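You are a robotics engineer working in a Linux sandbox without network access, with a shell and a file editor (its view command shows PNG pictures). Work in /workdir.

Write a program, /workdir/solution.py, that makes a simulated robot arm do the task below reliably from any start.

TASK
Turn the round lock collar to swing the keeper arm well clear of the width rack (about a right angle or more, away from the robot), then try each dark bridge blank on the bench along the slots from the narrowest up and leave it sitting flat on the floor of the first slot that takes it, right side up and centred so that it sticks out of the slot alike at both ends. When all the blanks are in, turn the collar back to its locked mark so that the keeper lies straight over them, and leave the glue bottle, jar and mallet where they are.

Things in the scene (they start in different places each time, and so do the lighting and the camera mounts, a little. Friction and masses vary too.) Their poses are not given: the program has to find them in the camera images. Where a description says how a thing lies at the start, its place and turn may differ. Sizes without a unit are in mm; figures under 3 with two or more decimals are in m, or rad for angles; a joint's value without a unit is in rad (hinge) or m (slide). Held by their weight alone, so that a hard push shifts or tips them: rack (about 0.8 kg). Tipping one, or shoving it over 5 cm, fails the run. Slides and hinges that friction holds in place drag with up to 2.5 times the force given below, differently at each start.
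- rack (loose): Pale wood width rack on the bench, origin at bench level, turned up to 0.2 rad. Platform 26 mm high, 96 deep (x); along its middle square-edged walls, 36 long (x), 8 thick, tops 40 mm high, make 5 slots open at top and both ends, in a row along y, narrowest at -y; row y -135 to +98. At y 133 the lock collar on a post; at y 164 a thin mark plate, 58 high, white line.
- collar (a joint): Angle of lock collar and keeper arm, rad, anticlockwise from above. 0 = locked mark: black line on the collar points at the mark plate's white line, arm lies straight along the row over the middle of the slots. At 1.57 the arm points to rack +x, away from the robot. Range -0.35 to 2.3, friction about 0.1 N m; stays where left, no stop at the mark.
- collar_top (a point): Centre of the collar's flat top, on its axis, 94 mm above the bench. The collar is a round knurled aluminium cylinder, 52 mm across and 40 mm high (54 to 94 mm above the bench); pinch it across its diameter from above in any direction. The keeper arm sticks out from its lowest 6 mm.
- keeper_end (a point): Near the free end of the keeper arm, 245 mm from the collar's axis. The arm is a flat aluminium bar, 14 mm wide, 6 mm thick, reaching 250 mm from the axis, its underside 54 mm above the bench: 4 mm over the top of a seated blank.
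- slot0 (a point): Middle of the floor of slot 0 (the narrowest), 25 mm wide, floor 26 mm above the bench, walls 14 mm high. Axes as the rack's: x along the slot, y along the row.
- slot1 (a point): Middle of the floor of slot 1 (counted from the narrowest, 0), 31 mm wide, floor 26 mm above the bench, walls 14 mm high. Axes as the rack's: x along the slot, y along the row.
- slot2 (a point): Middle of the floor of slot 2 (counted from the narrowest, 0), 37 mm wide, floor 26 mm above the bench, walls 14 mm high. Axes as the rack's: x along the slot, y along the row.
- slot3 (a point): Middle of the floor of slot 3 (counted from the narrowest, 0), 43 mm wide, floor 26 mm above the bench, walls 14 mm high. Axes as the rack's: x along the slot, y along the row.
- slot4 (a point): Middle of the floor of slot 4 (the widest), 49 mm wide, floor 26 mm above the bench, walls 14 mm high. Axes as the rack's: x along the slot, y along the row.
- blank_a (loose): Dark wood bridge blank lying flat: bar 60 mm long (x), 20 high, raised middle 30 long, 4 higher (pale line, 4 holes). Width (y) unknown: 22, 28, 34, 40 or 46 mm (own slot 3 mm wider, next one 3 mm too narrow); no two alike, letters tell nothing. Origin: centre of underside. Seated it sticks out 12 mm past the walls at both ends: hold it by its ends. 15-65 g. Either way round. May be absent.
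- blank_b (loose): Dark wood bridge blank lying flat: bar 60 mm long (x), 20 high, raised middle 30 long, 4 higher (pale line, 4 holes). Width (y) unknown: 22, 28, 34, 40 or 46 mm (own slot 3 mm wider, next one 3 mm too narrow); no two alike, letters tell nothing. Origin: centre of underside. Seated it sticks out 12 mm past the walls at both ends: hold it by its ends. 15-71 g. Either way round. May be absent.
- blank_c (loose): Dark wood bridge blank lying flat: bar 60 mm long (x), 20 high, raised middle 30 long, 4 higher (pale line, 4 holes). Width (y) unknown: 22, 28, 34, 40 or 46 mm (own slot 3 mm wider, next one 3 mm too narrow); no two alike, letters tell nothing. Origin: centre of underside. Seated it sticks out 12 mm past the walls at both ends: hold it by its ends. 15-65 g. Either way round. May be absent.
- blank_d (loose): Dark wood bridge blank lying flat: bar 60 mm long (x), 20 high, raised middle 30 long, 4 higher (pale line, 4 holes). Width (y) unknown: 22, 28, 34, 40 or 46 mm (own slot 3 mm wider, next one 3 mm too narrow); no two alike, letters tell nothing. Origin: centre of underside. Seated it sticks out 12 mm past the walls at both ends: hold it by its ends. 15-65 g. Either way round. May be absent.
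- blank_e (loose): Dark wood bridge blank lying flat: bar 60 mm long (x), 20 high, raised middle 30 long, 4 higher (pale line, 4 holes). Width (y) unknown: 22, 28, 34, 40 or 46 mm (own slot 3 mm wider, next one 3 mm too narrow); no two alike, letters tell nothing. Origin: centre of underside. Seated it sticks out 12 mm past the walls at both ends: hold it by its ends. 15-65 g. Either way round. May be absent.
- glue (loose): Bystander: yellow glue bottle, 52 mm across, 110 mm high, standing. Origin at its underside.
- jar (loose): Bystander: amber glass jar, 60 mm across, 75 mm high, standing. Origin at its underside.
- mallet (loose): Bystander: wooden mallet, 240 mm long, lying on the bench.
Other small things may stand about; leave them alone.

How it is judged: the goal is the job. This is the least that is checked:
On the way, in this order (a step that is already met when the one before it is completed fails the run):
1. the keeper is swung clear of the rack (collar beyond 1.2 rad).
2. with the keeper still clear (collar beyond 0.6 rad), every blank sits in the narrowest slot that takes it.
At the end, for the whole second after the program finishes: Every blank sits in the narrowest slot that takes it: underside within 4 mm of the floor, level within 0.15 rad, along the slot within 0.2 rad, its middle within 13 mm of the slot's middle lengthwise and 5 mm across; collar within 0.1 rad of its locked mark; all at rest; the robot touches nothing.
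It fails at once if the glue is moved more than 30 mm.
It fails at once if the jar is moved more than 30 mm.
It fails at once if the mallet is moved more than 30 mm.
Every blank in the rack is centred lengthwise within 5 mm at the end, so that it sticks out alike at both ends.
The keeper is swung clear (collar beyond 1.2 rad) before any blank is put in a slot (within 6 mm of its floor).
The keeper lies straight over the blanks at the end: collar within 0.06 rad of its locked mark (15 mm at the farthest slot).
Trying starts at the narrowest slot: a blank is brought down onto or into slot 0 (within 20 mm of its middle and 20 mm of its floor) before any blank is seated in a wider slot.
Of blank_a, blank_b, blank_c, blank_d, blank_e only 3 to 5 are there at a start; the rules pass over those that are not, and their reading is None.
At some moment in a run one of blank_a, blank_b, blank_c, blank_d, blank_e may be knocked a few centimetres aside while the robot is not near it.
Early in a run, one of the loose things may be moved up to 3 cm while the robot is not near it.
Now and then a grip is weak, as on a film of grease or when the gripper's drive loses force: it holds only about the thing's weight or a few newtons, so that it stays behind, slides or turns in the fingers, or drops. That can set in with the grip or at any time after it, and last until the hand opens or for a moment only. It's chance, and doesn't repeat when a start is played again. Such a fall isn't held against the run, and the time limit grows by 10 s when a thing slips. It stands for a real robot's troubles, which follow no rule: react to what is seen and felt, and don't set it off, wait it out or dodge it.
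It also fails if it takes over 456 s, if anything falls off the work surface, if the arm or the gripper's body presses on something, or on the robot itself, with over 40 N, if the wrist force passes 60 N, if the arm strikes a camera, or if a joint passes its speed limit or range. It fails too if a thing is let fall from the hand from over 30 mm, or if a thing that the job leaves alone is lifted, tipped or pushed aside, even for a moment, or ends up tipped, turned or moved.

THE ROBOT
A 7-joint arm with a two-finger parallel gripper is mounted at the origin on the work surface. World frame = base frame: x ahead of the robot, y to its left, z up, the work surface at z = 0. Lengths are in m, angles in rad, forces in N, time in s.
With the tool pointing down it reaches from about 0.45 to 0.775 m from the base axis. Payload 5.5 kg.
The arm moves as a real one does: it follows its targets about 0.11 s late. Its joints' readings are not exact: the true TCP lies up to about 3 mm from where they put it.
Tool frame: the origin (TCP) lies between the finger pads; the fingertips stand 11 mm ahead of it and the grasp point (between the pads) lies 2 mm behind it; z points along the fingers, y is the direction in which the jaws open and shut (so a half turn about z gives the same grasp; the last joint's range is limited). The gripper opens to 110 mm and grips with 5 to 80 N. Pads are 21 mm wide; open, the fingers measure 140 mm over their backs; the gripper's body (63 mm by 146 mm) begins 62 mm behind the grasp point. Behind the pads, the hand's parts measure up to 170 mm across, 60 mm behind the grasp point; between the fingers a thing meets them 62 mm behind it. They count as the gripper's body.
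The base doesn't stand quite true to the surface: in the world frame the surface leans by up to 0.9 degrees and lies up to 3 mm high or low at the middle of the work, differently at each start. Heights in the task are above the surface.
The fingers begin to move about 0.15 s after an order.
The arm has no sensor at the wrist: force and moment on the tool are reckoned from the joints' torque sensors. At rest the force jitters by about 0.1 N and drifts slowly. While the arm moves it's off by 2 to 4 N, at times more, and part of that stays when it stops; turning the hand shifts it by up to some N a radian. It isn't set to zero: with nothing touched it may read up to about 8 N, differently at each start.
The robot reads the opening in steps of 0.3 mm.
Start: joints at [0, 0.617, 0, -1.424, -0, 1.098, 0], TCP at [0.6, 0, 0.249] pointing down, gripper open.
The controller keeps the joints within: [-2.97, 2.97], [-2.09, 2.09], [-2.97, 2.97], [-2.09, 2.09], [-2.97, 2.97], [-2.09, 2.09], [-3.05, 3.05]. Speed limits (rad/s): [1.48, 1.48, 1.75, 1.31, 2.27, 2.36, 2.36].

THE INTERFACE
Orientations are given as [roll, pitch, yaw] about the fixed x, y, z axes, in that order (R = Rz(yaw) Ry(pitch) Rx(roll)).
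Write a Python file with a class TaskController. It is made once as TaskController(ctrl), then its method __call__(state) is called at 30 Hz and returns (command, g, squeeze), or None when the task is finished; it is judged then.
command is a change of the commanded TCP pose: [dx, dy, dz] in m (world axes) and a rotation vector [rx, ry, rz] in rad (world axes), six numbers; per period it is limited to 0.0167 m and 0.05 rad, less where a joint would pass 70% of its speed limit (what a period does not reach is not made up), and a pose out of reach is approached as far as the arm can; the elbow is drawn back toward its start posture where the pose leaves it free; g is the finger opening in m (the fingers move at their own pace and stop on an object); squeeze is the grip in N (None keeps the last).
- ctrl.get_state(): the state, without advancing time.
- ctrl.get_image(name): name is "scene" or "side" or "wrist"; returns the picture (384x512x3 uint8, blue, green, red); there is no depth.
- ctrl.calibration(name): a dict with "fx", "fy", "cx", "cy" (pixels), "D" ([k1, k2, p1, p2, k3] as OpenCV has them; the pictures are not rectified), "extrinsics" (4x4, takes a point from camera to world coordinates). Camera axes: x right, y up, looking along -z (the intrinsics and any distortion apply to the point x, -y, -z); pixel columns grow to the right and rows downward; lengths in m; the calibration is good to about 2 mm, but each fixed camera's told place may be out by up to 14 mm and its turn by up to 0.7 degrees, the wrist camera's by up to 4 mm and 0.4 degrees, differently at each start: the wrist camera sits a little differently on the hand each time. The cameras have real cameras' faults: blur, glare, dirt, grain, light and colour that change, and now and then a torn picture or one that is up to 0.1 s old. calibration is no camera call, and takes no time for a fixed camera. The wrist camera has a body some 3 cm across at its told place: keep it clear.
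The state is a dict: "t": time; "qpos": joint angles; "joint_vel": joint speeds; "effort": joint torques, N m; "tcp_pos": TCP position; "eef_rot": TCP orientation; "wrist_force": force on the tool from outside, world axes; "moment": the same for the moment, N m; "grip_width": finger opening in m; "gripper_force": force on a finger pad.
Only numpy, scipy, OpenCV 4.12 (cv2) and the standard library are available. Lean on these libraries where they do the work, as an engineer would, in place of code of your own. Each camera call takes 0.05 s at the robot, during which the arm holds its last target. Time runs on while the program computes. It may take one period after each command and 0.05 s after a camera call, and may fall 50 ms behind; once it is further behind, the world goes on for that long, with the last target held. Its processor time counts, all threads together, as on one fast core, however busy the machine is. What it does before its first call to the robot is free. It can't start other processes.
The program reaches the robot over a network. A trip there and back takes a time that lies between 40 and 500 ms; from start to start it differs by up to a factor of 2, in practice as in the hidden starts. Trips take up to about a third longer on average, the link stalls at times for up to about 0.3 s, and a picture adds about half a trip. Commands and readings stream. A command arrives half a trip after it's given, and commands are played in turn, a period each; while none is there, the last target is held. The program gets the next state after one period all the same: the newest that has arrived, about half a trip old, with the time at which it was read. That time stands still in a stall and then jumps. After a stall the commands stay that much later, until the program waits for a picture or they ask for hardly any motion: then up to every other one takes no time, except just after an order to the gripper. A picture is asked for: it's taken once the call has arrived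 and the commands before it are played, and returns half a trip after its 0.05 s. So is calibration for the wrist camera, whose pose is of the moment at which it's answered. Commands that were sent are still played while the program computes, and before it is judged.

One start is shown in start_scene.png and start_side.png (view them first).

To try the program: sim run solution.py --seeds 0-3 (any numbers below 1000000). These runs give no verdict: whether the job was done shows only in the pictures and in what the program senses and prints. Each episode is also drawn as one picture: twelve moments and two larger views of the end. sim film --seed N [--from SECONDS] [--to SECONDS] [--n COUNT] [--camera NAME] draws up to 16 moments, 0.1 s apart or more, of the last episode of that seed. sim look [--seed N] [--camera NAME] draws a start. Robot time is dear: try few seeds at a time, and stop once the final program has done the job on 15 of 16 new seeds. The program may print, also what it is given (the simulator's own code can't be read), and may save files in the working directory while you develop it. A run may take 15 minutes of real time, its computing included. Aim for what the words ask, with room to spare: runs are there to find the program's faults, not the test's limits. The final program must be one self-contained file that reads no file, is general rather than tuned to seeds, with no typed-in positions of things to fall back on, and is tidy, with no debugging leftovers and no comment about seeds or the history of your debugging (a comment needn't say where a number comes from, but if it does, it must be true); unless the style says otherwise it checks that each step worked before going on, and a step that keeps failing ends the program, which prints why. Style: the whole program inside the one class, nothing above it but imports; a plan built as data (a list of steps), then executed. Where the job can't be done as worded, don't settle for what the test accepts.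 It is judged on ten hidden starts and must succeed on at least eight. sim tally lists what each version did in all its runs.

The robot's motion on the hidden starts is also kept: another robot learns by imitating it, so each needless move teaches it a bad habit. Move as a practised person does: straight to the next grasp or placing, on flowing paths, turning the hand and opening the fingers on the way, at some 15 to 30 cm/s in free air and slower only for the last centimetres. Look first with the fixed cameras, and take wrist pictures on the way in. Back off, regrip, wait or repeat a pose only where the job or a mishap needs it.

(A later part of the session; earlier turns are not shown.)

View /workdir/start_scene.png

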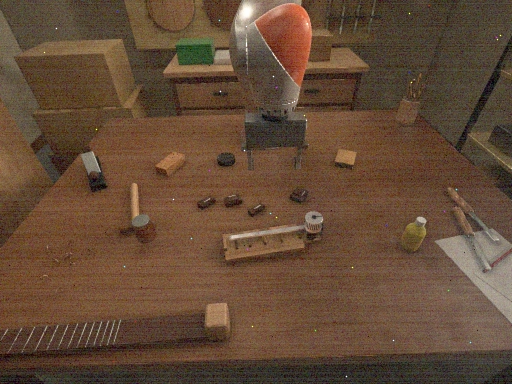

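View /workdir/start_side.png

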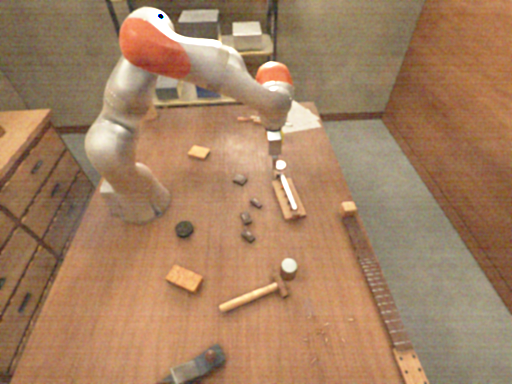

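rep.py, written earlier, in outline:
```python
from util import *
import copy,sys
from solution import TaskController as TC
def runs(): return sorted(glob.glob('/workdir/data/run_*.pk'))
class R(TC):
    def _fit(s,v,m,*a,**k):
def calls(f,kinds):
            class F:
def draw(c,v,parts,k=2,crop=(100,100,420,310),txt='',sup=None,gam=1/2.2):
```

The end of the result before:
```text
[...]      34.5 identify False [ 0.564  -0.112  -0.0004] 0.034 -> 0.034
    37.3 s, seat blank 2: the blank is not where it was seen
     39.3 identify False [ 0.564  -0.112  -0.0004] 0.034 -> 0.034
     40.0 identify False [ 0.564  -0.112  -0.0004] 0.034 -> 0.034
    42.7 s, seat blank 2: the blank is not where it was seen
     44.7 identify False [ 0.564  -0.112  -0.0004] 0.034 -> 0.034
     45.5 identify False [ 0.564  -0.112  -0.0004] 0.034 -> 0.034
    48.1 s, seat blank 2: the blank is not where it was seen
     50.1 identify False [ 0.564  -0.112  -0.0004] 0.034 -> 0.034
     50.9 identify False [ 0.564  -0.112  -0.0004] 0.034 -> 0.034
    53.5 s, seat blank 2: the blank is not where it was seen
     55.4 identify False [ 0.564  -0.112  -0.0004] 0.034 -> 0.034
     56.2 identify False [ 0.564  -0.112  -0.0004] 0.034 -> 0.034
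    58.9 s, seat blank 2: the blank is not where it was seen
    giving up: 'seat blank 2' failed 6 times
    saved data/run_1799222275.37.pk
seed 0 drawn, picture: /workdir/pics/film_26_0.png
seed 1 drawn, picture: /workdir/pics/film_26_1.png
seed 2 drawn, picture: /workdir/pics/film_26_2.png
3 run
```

```bash
cd /workdir; cat > v1.py <<'E'
from rep import *
ims=[];im2=[]
for k,f in enumerate(runs()):
  last={}
  for n,(c,v,w,a,t) in enumerate(calls(f,('hand','identify','slot'))):
    b=a[0]; key=(w,round(b.frame[1,3],2),round(b.width,3))
    if w=='identify' and a[1]<.03: continue
    last[key]=last.get(key,0)+1
    if last[key]>1: continue
    if w=='hand':
        o=c._measure_in_hand(v,b); ims.append(draw(c,v,c._hand_parts(v)+c._blank_parts(v,v.hand@b.in_hand,b.width),k=3,crop=(215,190,375,315),txt=f'{k} {t:.0f} {o} {b.width}'))
    if w=='identify':
        o=c._identify(v,*a); im2.append(draw(c,v,c._hand_parts(v)+c._blank_parts(v,b.frame,b.width),k=3,crop=(210,120,370,245),txt=f'{k} {t:.0f} {o} {b.width}'))
sheet(ims,4); sheet(im2,4,'m1.png')
E
python3 v1.py
```

View /workdir/m.png

View /workdir/m1.png

```text
Traceback (most recent call last):
  File "/workdir/v1.py", line 5, in <module>
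    for n,(c,v,w,a,t) in enumerate(calls(f,('hand','identify','slot'))):
                         ~~~~~~~~~^^^^^^^^^^^^^^^^^^^^^^^^^^^^^^^^^^^^^
  File "/workdir/rep.py", line 10, in calls
    rec,log,cams=pickle.load(open(f,'rb'))
                 ~~~~~~~~~~~^^^^^^^^^^^^^^
ModuleNotFoundError: No module named 'program'
```

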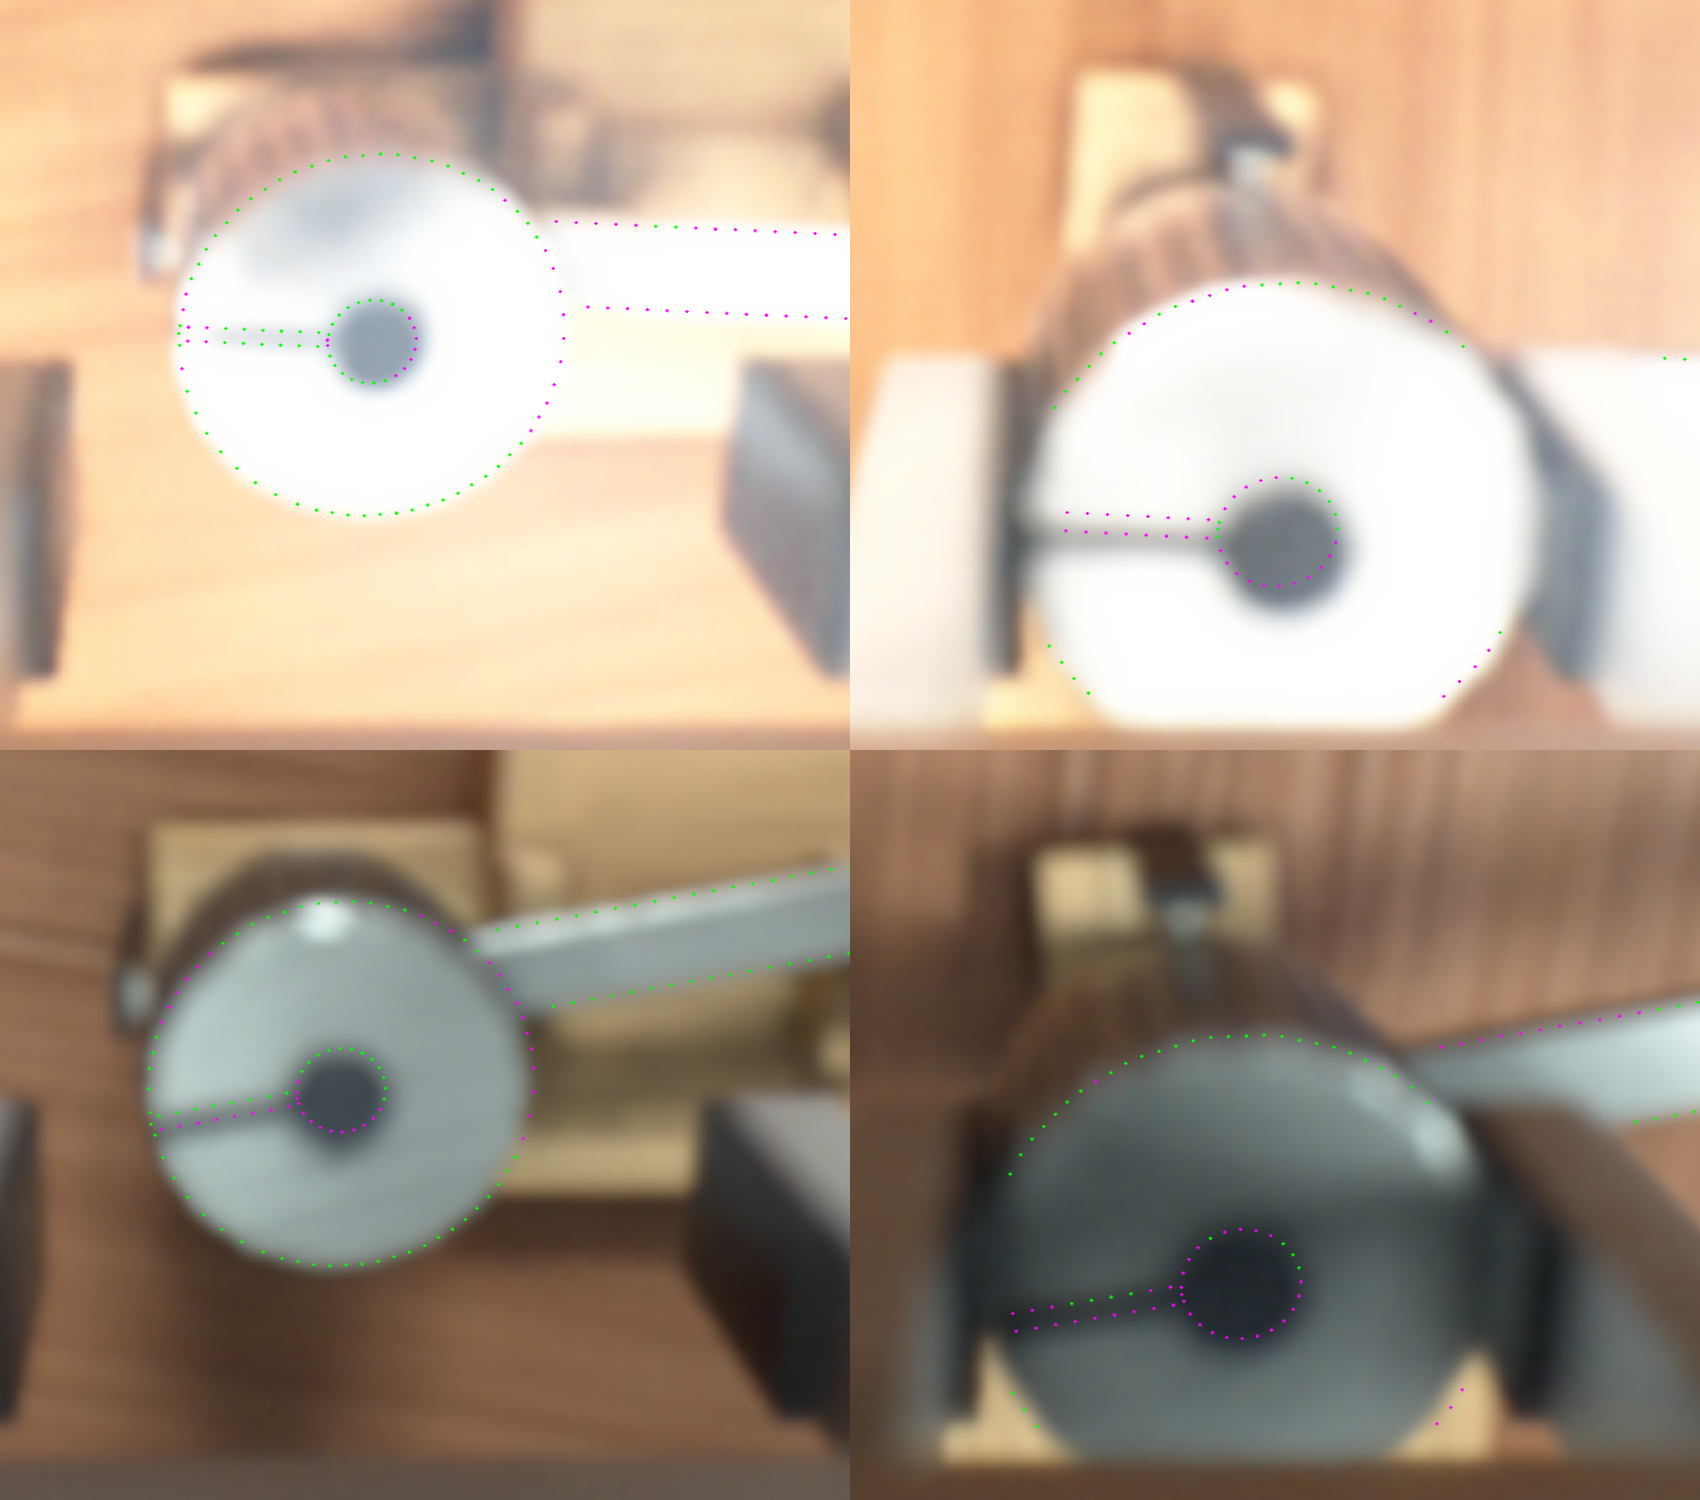

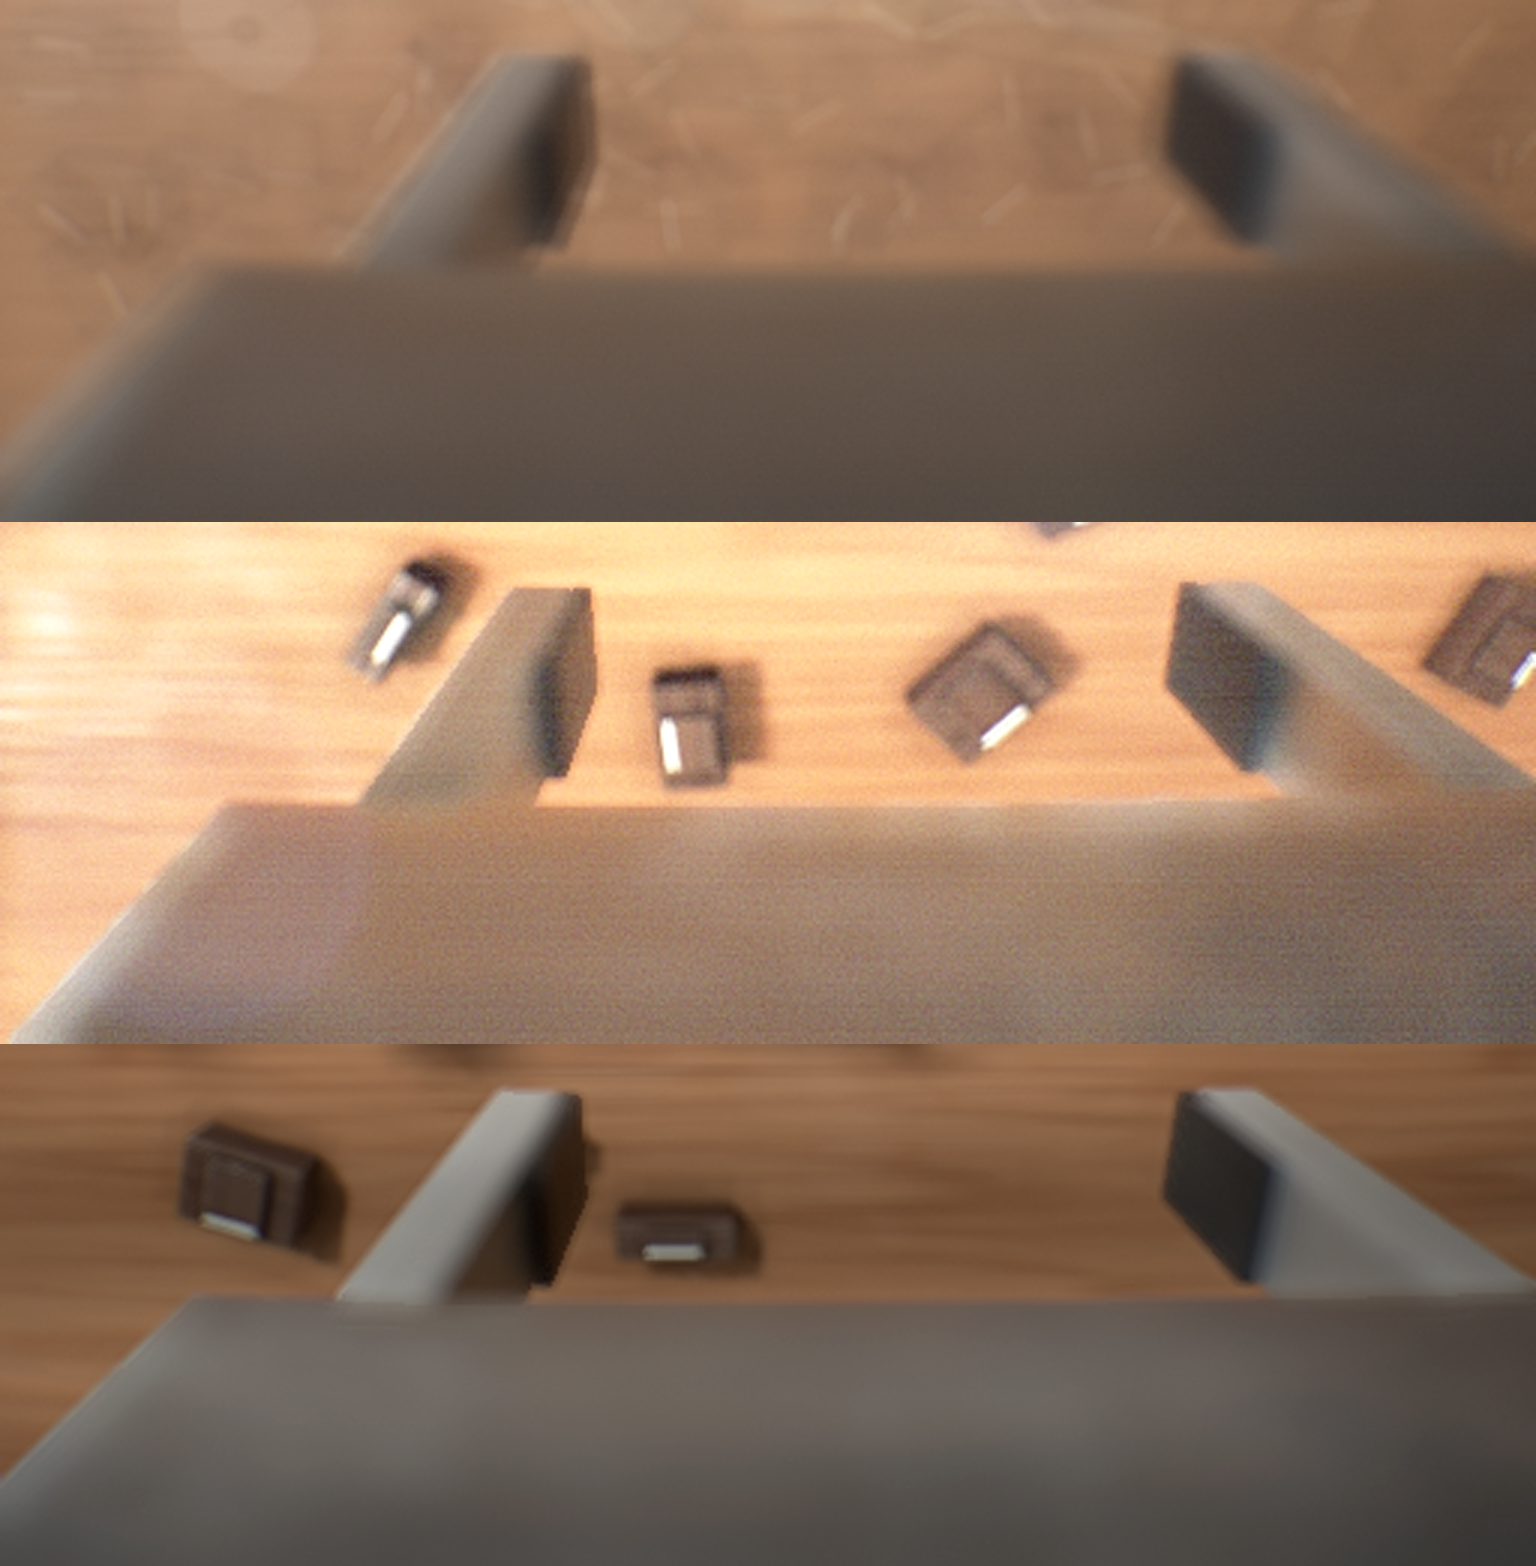

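```bash
cd /workdir; sed -i 's/^def runs/import types; sys.modules["program"]=types.SimpleNamespace(Base=TC)\ndef runs/' rep.py; python3 v1.py
```

View /workdir/m.png

View /workdir/m1.png

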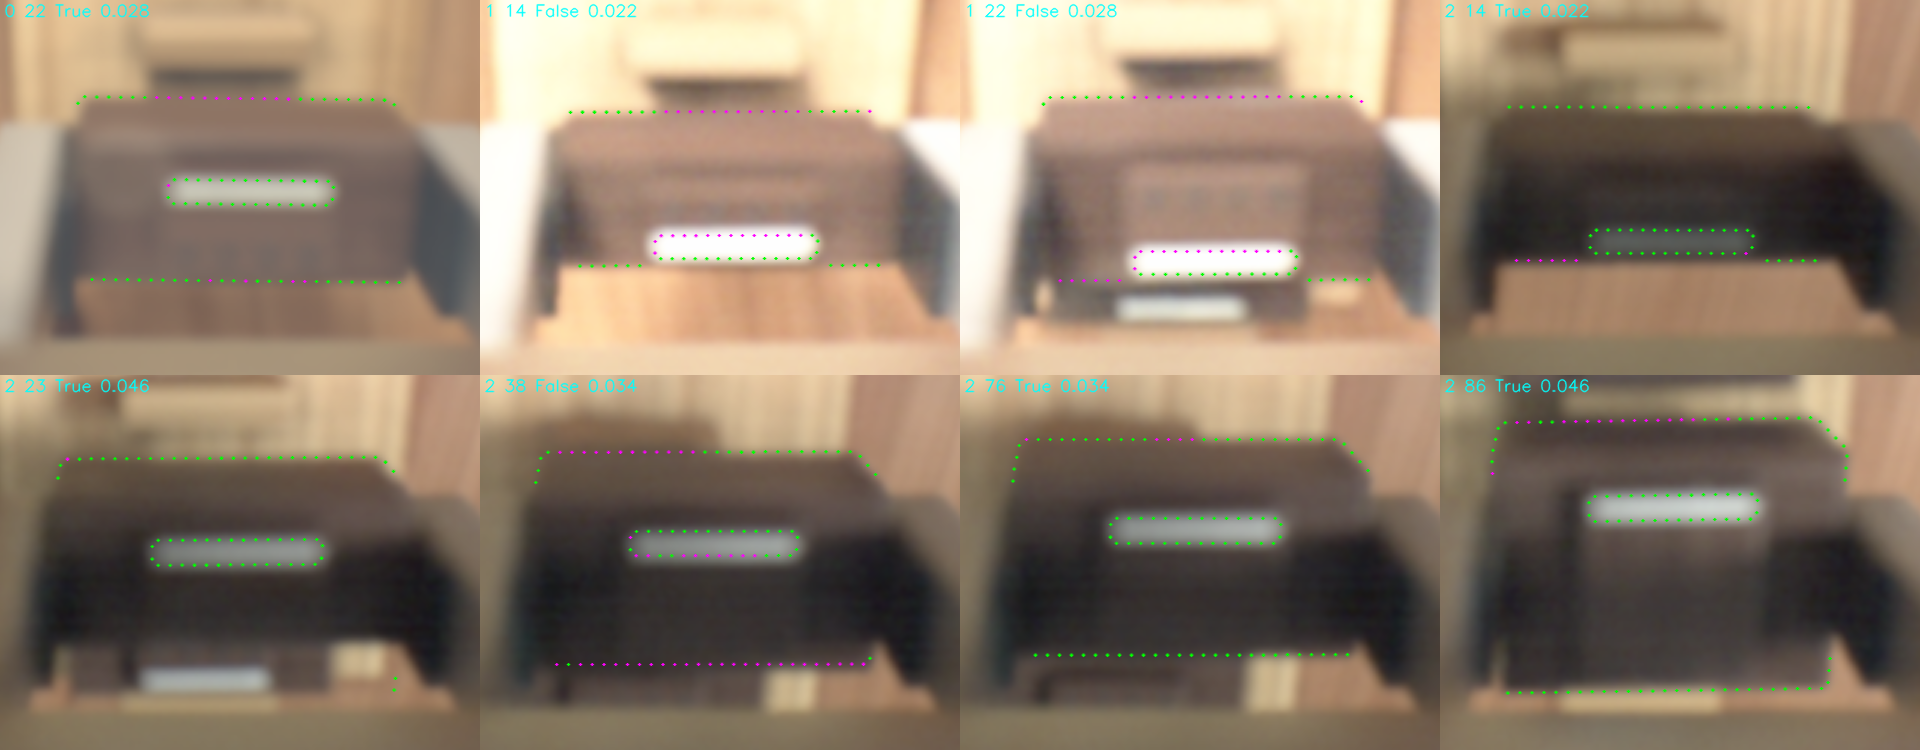

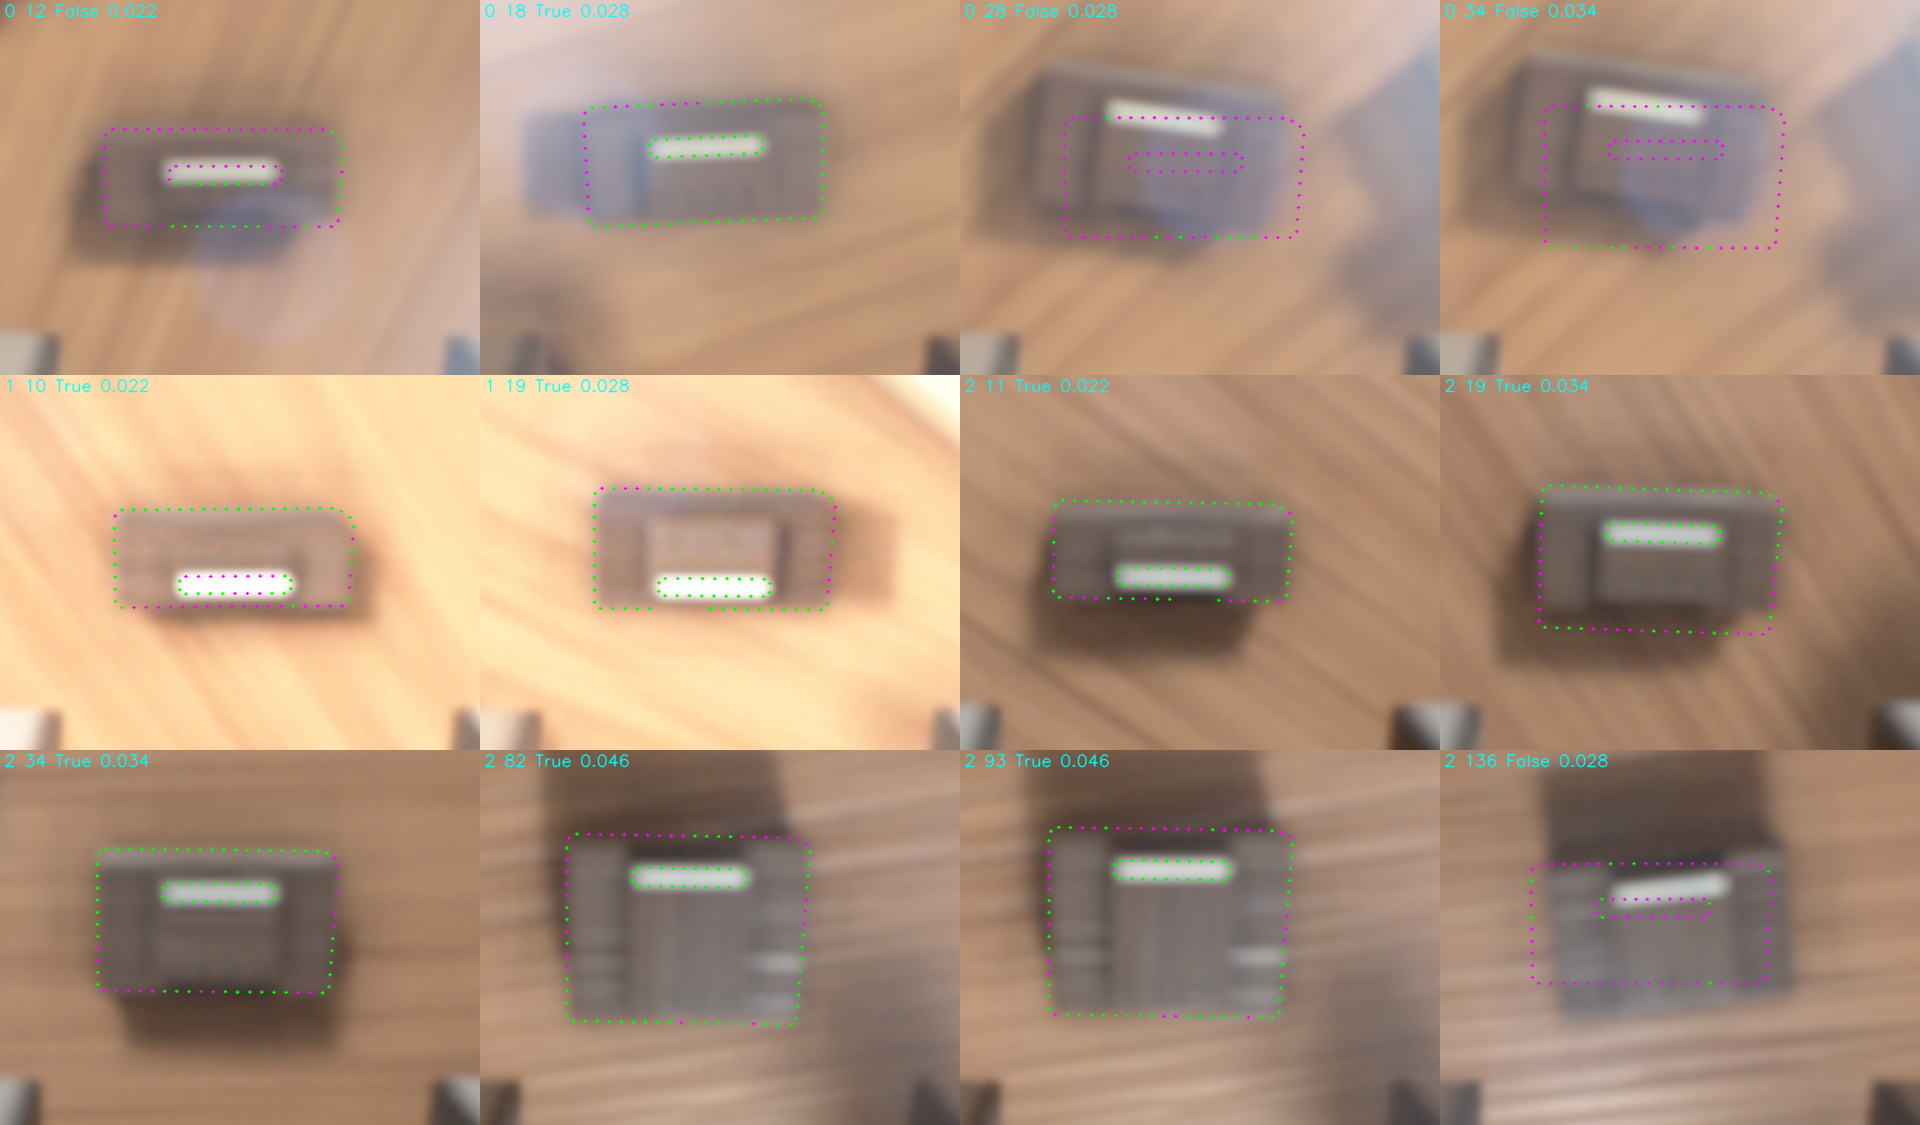

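```bash
cd /workdir; cat > ds.py <<'E'
from rep import *
# truth per run: (x,y,width) of blanks where they lay
def items(f,truth):
    seen={}
    for c,v,w,a,t in calls(f,('hand','identify','keeper')):
        if w=='hand':
            b=a[0]; p=b.frame[:2,3]; lv=v.hand@c._frame(z=-.018); L=[l for l in c._pale_lines(v,lv,.015) if abs((np.linalg.inv(lv)@l)[1,3])<.003]
            exp=v.hand@b.in_hand@c._frame(y=b.width/2-.0073); L=[l for l in L if np.linalg.norm(l[:3,3]-exp[:3,3])<.005]
            if not L: print('no line in hand',t)
            P=[p]*len(L)
        else:
            if ('t',t) in seen: continue
            seen['t',t]=1
            L=[]
            for x,y,_ in truth: L+=c._pale_lines(v,c._frame(x,y,c._bench_height(np.array([x,y]))),.02)
            P=[l[:2,3] for l in L]
        for l,p in zip(L,P):
            d,W=min((np.hypot(p[0]-x,p[1]-y),W) for x,y,W in truth)
            key=(w=='hand',W,*np.round(v.hand[:3,3]*25).tolist(),round(v.hand[0,0],1))
            if d<.035 and seen.get(key,0)<1:
                seen[key]=seen.get(key,0)+1; yield dict(view=v,line=l,W=W,hand=w=='hand',t=t,f=f)
T=[[(.498,.177,22),(.426,.236,28),(.564,-.112,34),(.448,-.296,40),(.445,-.034,46)],
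[(.494,.205,22),(.555,-.13,28),(.436,.06,34),(.478,-.364,40),(.454,-.084,46)],
[(.492,-.003,22),(.52,-.336,28),(.545,-.16,34),(.504,.37,40),(.46,.11,46)]]
if __name__=='__main__':
    D=[i for f,t in zip(runs(),T) for i in items(f,t)]; pickle.dump(D,open('ds.pk','wb')); print(len(D))
    c=TC.__new__(TC); ims=[]
    for d in D:
        v=d['view']; p=c._plan_view(v,.0186,np.arange(-.04,.04,.0005),np.arange(-.055,.055,.0005),d['line']).transpose(1,0,2)
        L=np.log(p+.004); ref=np.median(L[104:116,np.r_[26:40,120:134]].reshape(-1,3),0)
        im=np.clip(110+(L-ref)*70,0,255).astype(np.uint8).copy(); e=c._apply(np.linalg.inv(d['line']),v.camera[:3,3])
        cv2.putText(im,f"{d['W']} {e[0]/e[2]:.1f} {e[1]/e[2]:.1f}",(2,12),0,.45,(0,255,0)); ims.append(im)
    sheet(ims,12)
E
python3 ds.py
```

View /workdir/m.png

```text
39
```

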